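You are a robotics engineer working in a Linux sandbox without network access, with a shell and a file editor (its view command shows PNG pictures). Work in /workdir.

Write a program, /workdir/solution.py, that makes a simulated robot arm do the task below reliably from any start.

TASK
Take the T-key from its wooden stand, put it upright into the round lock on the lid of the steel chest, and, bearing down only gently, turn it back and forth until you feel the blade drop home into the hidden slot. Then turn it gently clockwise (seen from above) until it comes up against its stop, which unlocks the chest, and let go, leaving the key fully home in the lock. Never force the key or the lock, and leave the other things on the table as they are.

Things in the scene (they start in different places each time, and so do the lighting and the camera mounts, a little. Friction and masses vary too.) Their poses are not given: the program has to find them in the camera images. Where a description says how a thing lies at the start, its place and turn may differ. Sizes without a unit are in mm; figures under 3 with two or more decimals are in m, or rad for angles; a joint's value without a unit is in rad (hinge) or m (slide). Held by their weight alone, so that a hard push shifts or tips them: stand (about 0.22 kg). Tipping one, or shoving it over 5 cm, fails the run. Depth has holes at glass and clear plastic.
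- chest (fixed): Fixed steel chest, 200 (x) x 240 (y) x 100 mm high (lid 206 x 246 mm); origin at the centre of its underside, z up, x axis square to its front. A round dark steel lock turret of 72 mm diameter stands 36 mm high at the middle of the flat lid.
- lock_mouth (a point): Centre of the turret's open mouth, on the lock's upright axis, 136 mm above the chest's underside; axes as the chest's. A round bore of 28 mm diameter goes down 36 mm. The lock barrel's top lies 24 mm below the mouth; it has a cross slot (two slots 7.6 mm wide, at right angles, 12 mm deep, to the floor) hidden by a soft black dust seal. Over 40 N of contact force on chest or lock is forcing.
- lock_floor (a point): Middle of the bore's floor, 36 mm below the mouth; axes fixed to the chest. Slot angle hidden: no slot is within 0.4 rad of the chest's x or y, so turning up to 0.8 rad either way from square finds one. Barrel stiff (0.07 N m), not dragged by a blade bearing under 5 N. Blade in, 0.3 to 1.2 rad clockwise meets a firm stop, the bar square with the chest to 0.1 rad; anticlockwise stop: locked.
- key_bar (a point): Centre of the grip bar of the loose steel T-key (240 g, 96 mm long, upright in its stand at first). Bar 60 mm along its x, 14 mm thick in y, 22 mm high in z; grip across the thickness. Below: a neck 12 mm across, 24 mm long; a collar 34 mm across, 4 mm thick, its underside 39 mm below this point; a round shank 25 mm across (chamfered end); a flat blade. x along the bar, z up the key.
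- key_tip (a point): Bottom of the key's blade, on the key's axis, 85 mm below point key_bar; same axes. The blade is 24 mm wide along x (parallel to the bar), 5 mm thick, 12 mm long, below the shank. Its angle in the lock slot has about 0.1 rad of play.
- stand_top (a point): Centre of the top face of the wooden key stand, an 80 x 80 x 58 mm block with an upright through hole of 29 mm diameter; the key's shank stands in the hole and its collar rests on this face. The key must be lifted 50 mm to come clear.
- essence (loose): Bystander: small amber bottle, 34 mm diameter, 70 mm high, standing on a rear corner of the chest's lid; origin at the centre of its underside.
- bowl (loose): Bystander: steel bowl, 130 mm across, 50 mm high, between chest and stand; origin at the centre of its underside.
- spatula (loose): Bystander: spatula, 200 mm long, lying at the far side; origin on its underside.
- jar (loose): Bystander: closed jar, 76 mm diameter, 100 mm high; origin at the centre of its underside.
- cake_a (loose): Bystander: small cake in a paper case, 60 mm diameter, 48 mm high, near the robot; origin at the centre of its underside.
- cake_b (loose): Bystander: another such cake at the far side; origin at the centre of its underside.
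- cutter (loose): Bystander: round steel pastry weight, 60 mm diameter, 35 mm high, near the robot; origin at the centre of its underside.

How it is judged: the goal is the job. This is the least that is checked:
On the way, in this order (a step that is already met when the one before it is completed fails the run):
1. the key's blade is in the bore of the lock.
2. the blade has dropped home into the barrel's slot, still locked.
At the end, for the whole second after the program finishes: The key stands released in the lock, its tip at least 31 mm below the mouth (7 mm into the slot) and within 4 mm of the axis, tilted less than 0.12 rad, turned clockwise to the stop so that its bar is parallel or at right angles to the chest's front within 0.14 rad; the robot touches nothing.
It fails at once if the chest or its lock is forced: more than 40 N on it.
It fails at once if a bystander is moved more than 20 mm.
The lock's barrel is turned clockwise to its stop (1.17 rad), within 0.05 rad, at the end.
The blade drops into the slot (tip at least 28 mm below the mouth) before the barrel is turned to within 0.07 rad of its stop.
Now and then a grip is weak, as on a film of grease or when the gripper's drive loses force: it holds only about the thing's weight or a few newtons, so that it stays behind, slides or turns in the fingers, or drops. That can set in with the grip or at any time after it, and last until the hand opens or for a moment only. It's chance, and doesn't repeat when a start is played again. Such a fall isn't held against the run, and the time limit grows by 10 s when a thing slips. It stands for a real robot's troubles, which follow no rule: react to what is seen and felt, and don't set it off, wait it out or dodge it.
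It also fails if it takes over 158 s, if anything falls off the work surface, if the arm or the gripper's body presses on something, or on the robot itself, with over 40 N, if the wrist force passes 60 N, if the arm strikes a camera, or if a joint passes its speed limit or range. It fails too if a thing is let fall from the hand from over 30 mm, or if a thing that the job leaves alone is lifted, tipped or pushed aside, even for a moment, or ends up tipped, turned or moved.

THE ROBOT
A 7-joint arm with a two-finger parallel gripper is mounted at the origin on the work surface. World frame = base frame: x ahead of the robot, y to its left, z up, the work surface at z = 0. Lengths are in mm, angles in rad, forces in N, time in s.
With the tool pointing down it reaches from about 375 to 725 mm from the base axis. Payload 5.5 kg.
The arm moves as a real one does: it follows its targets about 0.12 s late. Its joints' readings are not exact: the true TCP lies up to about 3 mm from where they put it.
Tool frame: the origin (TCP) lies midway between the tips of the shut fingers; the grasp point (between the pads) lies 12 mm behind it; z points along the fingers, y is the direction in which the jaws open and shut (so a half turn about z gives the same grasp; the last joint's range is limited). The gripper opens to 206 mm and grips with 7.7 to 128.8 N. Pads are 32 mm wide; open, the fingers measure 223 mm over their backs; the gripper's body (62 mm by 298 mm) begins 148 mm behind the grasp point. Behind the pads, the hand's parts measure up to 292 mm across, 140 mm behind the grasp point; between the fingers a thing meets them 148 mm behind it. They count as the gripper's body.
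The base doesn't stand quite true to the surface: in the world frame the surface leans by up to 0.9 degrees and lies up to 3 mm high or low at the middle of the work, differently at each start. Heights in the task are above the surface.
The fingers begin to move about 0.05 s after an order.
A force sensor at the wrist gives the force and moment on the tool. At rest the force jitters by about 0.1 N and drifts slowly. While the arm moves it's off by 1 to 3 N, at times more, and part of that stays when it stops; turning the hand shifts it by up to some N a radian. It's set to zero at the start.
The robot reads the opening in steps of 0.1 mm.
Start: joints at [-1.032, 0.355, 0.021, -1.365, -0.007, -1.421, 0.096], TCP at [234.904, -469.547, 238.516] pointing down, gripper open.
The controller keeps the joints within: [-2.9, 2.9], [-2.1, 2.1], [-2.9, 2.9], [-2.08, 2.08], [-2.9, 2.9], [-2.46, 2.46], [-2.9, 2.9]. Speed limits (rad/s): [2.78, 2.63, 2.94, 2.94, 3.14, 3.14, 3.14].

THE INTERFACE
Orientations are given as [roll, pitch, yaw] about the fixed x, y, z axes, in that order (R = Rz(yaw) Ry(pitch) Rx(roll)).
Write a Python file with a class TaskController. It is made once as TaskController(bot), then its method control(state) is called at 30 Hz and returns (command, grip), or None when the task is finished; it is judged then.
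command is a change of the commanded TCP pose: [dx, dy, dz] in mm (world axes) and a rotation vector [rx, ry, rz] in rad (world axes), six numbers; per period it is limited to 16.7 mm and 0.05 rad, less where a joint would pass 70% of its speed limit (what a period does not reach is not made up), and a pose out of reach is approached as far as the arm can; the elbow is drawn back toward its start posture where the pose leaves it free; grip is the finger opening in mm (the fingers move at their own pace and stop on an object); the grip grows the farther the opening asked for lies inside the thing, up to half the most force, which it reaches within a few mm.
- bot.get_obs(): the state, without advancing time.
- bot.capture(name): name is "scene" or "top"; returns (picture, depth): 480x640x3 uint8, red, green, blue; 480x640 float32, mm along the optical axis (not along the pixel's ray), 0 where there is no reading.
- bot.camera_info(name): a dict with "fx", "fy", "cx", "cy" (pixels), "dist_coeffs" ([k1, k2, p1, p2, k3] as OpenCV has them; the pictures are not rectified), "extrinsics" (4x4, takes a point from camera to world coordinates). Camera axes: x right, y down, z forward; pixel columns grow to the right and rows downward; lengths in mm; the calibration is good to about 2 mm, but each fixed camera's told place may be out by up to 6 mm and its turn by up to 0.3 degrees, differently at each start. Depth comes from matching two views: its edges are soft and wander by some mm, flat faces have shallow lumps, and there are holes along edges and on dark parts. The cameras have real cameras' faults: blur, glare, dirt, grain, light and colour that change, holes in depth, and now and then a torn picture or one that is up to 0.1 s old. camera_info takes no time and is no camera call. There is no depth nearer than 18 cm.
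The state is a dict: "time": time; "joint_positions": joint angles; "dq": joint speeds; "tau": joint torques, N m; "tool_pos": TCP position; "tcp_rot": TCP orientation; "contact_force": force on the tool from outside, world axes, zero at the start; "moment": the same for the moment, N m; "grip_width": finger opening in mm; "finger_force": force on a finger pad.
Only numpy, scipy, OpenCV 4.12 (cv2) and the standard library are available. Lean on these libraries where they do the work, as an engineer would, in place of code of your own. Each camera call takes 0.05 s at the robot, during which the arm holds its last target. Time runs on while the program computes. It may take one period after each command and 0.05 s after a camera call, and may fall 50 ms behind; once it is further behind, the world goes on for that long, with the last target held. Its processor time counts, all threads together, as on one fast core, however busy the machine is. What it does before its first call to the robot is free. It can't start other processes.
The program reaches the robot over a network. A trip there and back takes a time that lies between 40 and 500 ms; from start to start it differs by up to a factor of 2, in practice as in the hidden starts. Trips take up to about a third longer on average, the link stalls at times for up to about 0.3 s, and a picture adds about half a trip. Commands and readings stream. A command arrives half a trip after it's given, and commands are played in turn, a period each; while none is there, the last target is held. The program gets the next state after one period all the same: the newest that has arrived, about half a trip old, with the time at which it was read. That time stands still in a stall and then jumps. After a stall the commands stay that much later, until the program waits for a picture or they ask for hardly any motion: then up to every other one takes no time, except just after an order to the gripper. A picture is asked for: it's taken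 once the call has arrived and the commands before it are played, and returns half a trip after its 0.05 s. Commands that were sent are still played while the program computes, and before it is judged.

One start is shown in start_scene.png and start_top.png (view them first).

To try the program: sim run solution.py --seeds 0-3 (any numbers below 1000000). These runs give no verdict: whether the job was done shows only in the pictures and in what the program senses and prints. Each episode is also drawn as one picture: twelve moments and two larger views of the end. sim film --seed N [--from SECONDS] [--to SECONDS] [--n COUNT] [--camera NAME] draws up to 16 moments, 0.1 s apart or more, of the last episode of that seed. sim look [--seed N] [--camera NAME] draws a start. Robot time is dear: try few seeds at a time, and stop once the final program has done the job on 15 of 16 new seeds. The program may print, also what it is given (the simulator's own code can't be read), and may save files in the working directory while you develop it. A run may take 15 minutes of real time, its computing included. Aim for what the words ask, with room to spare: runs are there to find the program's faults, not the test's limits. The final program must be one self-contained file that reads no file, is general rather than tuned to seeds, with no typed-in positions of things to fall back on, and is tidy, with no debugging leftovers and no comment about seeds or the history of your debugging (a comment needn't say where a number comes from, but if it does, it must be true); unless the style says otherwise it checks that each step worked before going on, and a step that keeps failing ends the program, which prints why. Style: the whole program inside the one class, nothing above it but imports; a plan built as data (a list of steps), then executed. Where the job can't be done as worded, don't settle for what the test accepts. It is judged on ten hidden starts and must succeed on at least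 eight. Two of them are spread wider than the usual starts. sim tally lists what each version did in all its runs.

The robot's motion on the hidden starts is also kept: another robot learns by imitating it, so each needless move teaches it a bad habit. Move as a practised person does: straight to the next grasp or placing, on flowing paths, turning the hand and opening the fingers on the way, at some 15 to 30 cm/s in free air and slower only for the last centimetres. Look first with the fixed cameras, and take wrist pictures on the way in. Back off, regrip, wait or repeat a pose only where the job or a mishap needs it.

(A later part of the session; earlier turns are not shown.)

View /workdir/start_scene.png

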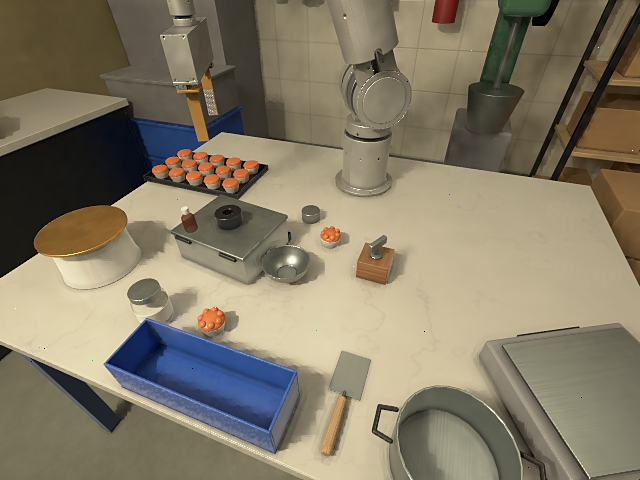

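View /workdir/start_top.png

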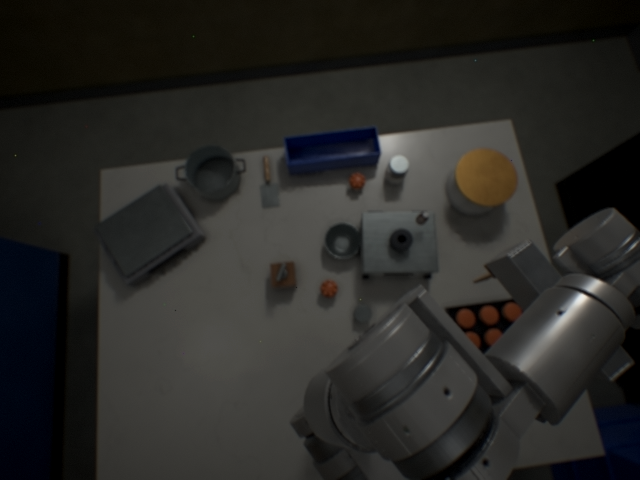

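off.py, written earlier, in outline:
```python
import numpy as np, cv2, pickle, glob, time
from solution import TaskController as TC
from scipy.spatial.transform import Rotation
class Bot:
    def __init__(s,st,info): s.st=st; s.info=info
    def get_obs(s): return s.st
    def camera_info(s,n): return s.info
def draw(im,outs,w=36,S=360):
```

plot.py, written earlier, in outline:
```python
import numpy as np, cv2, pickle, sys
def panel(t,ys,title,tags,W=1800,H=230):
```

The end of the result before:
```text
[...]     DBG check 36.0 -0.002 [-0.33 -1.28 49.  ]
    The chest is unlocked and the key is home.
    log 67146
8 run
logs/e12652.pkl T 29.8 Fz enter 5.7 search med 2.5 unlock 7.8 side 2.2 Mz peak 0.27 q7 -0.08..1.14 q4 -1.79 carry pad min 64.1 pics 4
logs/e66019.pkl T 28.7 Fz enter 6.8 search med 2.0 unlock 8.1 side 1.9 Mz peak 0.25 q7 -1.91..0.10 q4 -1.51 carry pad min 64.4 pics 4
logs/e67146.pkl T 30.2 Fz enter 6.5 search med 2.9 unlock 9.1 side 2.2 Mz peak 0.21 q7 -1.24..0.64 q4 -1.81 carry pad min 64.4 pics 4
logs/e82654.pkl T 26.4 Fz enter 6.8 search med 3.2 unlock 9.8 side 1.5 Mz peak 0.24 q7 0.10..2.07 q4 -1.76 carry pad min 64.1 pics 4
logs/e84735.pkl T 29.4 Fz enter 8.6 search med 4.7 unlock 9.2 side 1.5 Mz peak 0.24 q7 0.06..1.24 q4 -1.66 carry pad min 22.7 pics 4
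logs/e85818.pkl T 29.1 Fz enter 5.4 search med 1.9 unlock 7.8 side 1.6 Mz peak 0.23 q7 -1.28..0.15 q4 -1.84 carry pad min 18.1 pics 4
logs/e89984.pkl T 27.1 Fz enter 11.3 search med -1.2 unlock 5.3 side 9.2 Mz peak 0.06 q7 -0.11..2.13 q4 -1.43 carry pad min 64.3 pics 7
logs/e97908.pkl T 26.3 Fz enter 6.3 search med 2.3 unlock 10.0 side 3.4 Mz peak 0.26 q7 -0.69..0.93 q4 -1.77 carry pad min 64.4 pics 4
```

```bash
cd /workdir; python3 plot.py logs/e89984.pkl 10 60 v.png; cat > pics.py <<'E'
from off import *
import sys
A=[]
for f in sys.argv[1:]:
    d=pickle.load(open(f,'rb')); p=d['pics']; c=TC(Bot(p[0][5],d['info'])); c._level(p[0][3])
    for tag,n,im,de,x,st in p[1:]:
        m=c._project(x[:3]-[0,0,40]); w=45; a=cv2.getRectSubPix(im,(2*w,2*w),(float(m[0]),float(m[1])))[...,::-1]; a=cv2.resize((255*(a/a.max())**.8).astype(np.uint8),(450,450),interpolation=cv2.INTER_CUBIC); cv2.putText(a,'%s %.1f'%(tag,st['time']),(5,20),0,.6,(0,255,0),2); A.append(a)
sheet(A,4,'v1.png')
E
python3 pics.py logs/e89984.pkl logs/e84735.pkl
```

View /workdir/v.png

View /workdir/v1.png

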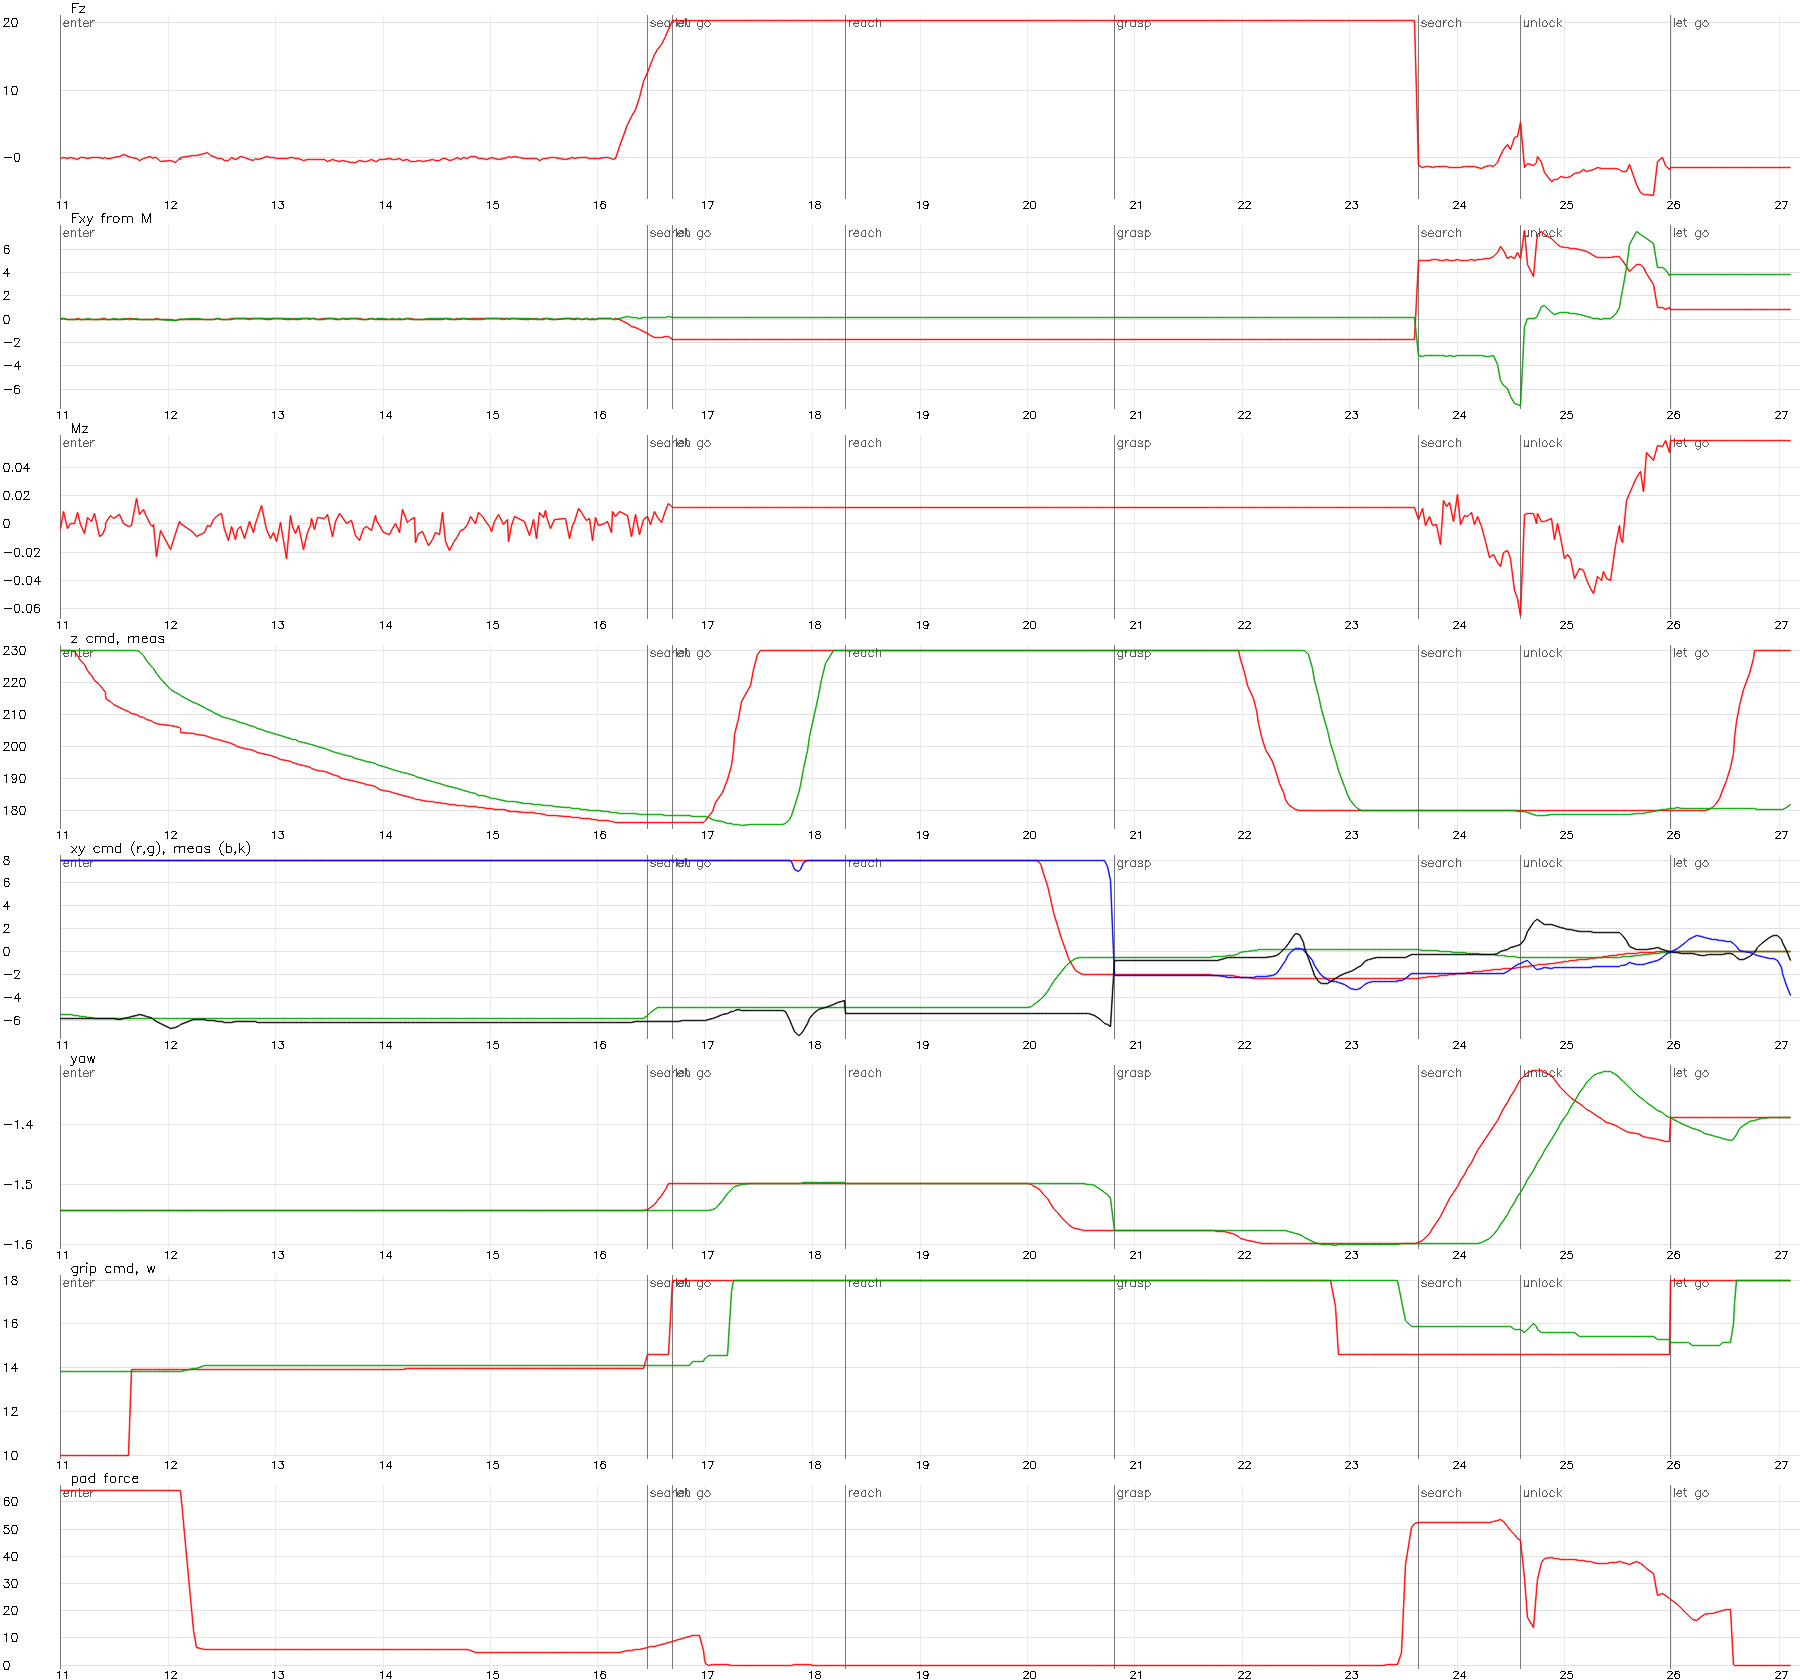

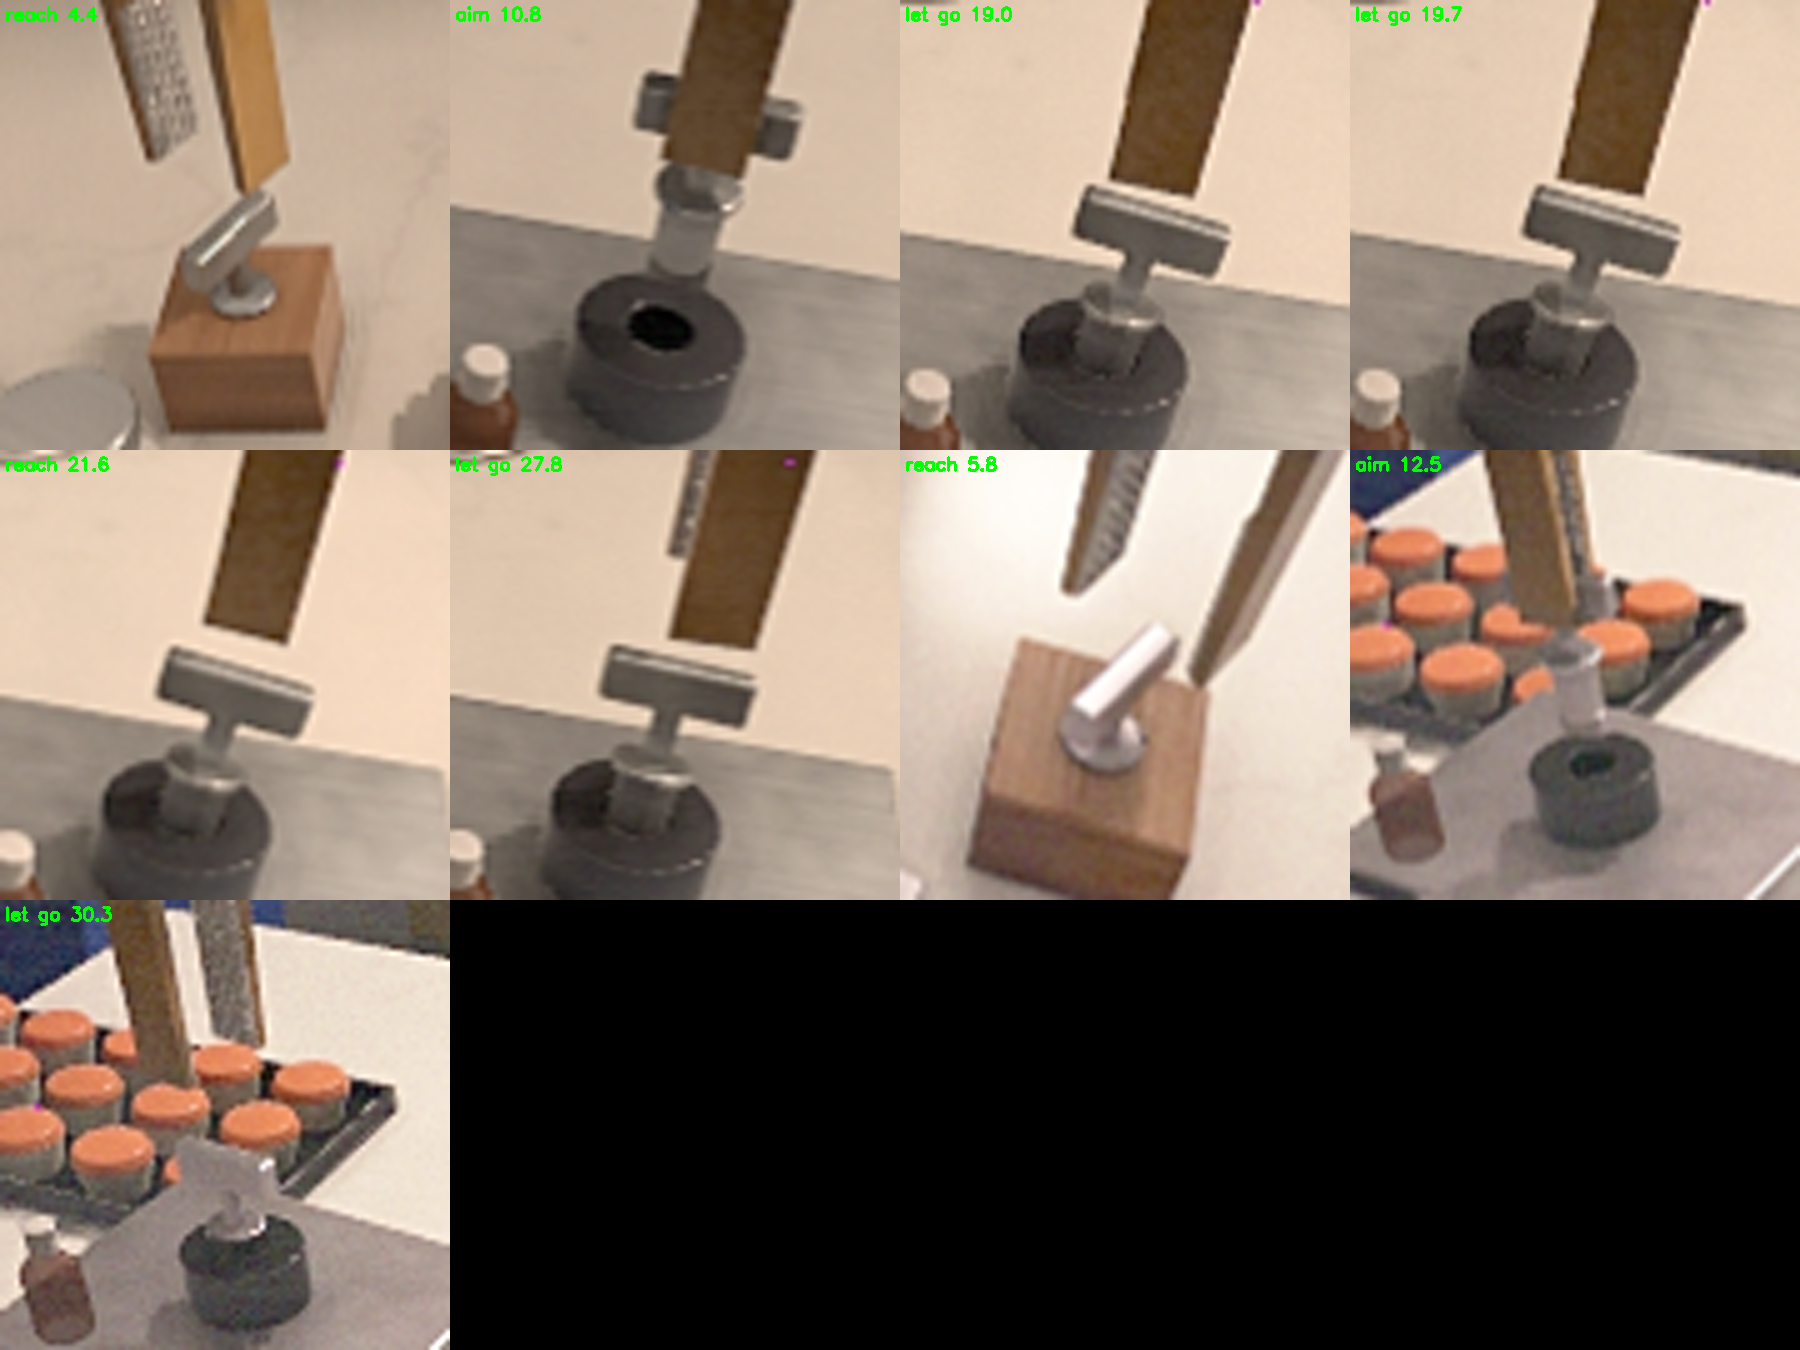

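```bash
cd /workdir; python3 - <<'E'
from plot import *
import glob
np.set_printoptions(precision=1,suppress=True,linewidth=220)
for f in sorted(glob.glob('logs/e*.pkl')):
    d,a=load(f); tag=np.array(a['tag']); e=np.where((tag=='enter')&(a['ff']<12))[0]; c=np.where(tag=='carry')[0]
    print(f,a['ff'][e[:8]],'%.2f'%a['w'][e[8]],'| carry wrist %.1f'%np.linalg.norm(a['F'][c],axis=1).max(),'all %.1f'%np.linalg.norm(a['F'],axis=1).max(),tag[np.linalg.norm(a['F'],axis=1).argmax()])
    if a['ff'][c].min()<60:
        k=c[a['ff'][c].argmin()]; print('   ',a['t'][k],a['t'][c[0]],a['ff'][k-6:k+12],a['w'][k-6:k+12],a['F'][k-6:k+12,2],a['pos'][k])
E
```

```text
logs/e12652.pkl [4.6 3.5 3.4 3.4 3.4 3.4 3.4 3.4] 13.96 | carry wrist 5.4 all 5.6 unlock
logs/e66019.pkl [9.7 4.  3.2 3.3 3.3 3.3 3.3 3.3] 13.96 | carry wrist 5.2 all 7.2 unlock
logs/e67146.pkl [6.2 3.5 3.3 3.3 3.3 3.3 3.3 3.3] 13.96 | carry wrist 6.9 all 6.9 carry
logs/e82654.pkl [3.2 3.4 3.4 3.4 3.4 3.4 3.4 3.4] 13.96 | carry wrist 5.7 all 16.4 search
logs/e84735.pkl [5.6 3.4 3.4 3.4 3.4 3.4 3.4 3.4] 13.96 | carry wrist 5.5 all 14.1 search
    8.3417 7.65 [22.7 22.7 22.7 22.7 22.7 22.7 22.7 22.7 22.7 64.4 64.4 64.4 64.4 64.4 64.4 64.4 64.4 64.4] [14.  14.  14.  14.  14.  14.  14.  14.  14.  13.8 13.8 13.8 13.8 13.8 13.8 13.8 13.8 13.8] [-1.7 -1.7 -1.8 -2.  -2.2 -2.4 -2.4 -2.4 -2.9 -3.8 -3.9 -4.9 -4.9 -4.8 -5.  -4.7 -3.7 -1.9] [662.  277.9  84.5]
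logs/e85818.pkl [3.7 3.4 3.4 3.4 3.4 3.4 3.4 3.4] 13.96 | carry wrist 4.9 all 6.1 unlock
    9.3583 6.5917 [64.4 64.4 64.4 64.4 22.7 18.8 18.1 64.4 64.4 64.4 64.4 64.4 64.4 64.4 64.4 64.4 64.4 64.4] [13.8 13.8 13.8 13.8 14.  14.  14.  13.8 13.8 13.8 13.8 13.8 13.8 13.8 13.8 13.8 13.8 13.8] [-1.7 -1.5 -2.5 -2.3 -2.3 -2.1 -1.3 -1.2 -1.5 -2.1 -2.3 -1.4 -1.9 -1.8 -1.6 -2.5 -2.1 -2.3] [ 569.8 -186.2  273.2]
logs/e89984.pkl [6.5 5.7 5.7 5.7 5.7 5.6 5.7 5.7] 14.11 | carry wrist 5.5 all 25.1 let go
logs/e97908.pkl [10.3  2.1  3.3  3.3  3.3  3.3  3.3  3.3] 13.96 | carry wrist 7.8 all 7.8 unlock
```

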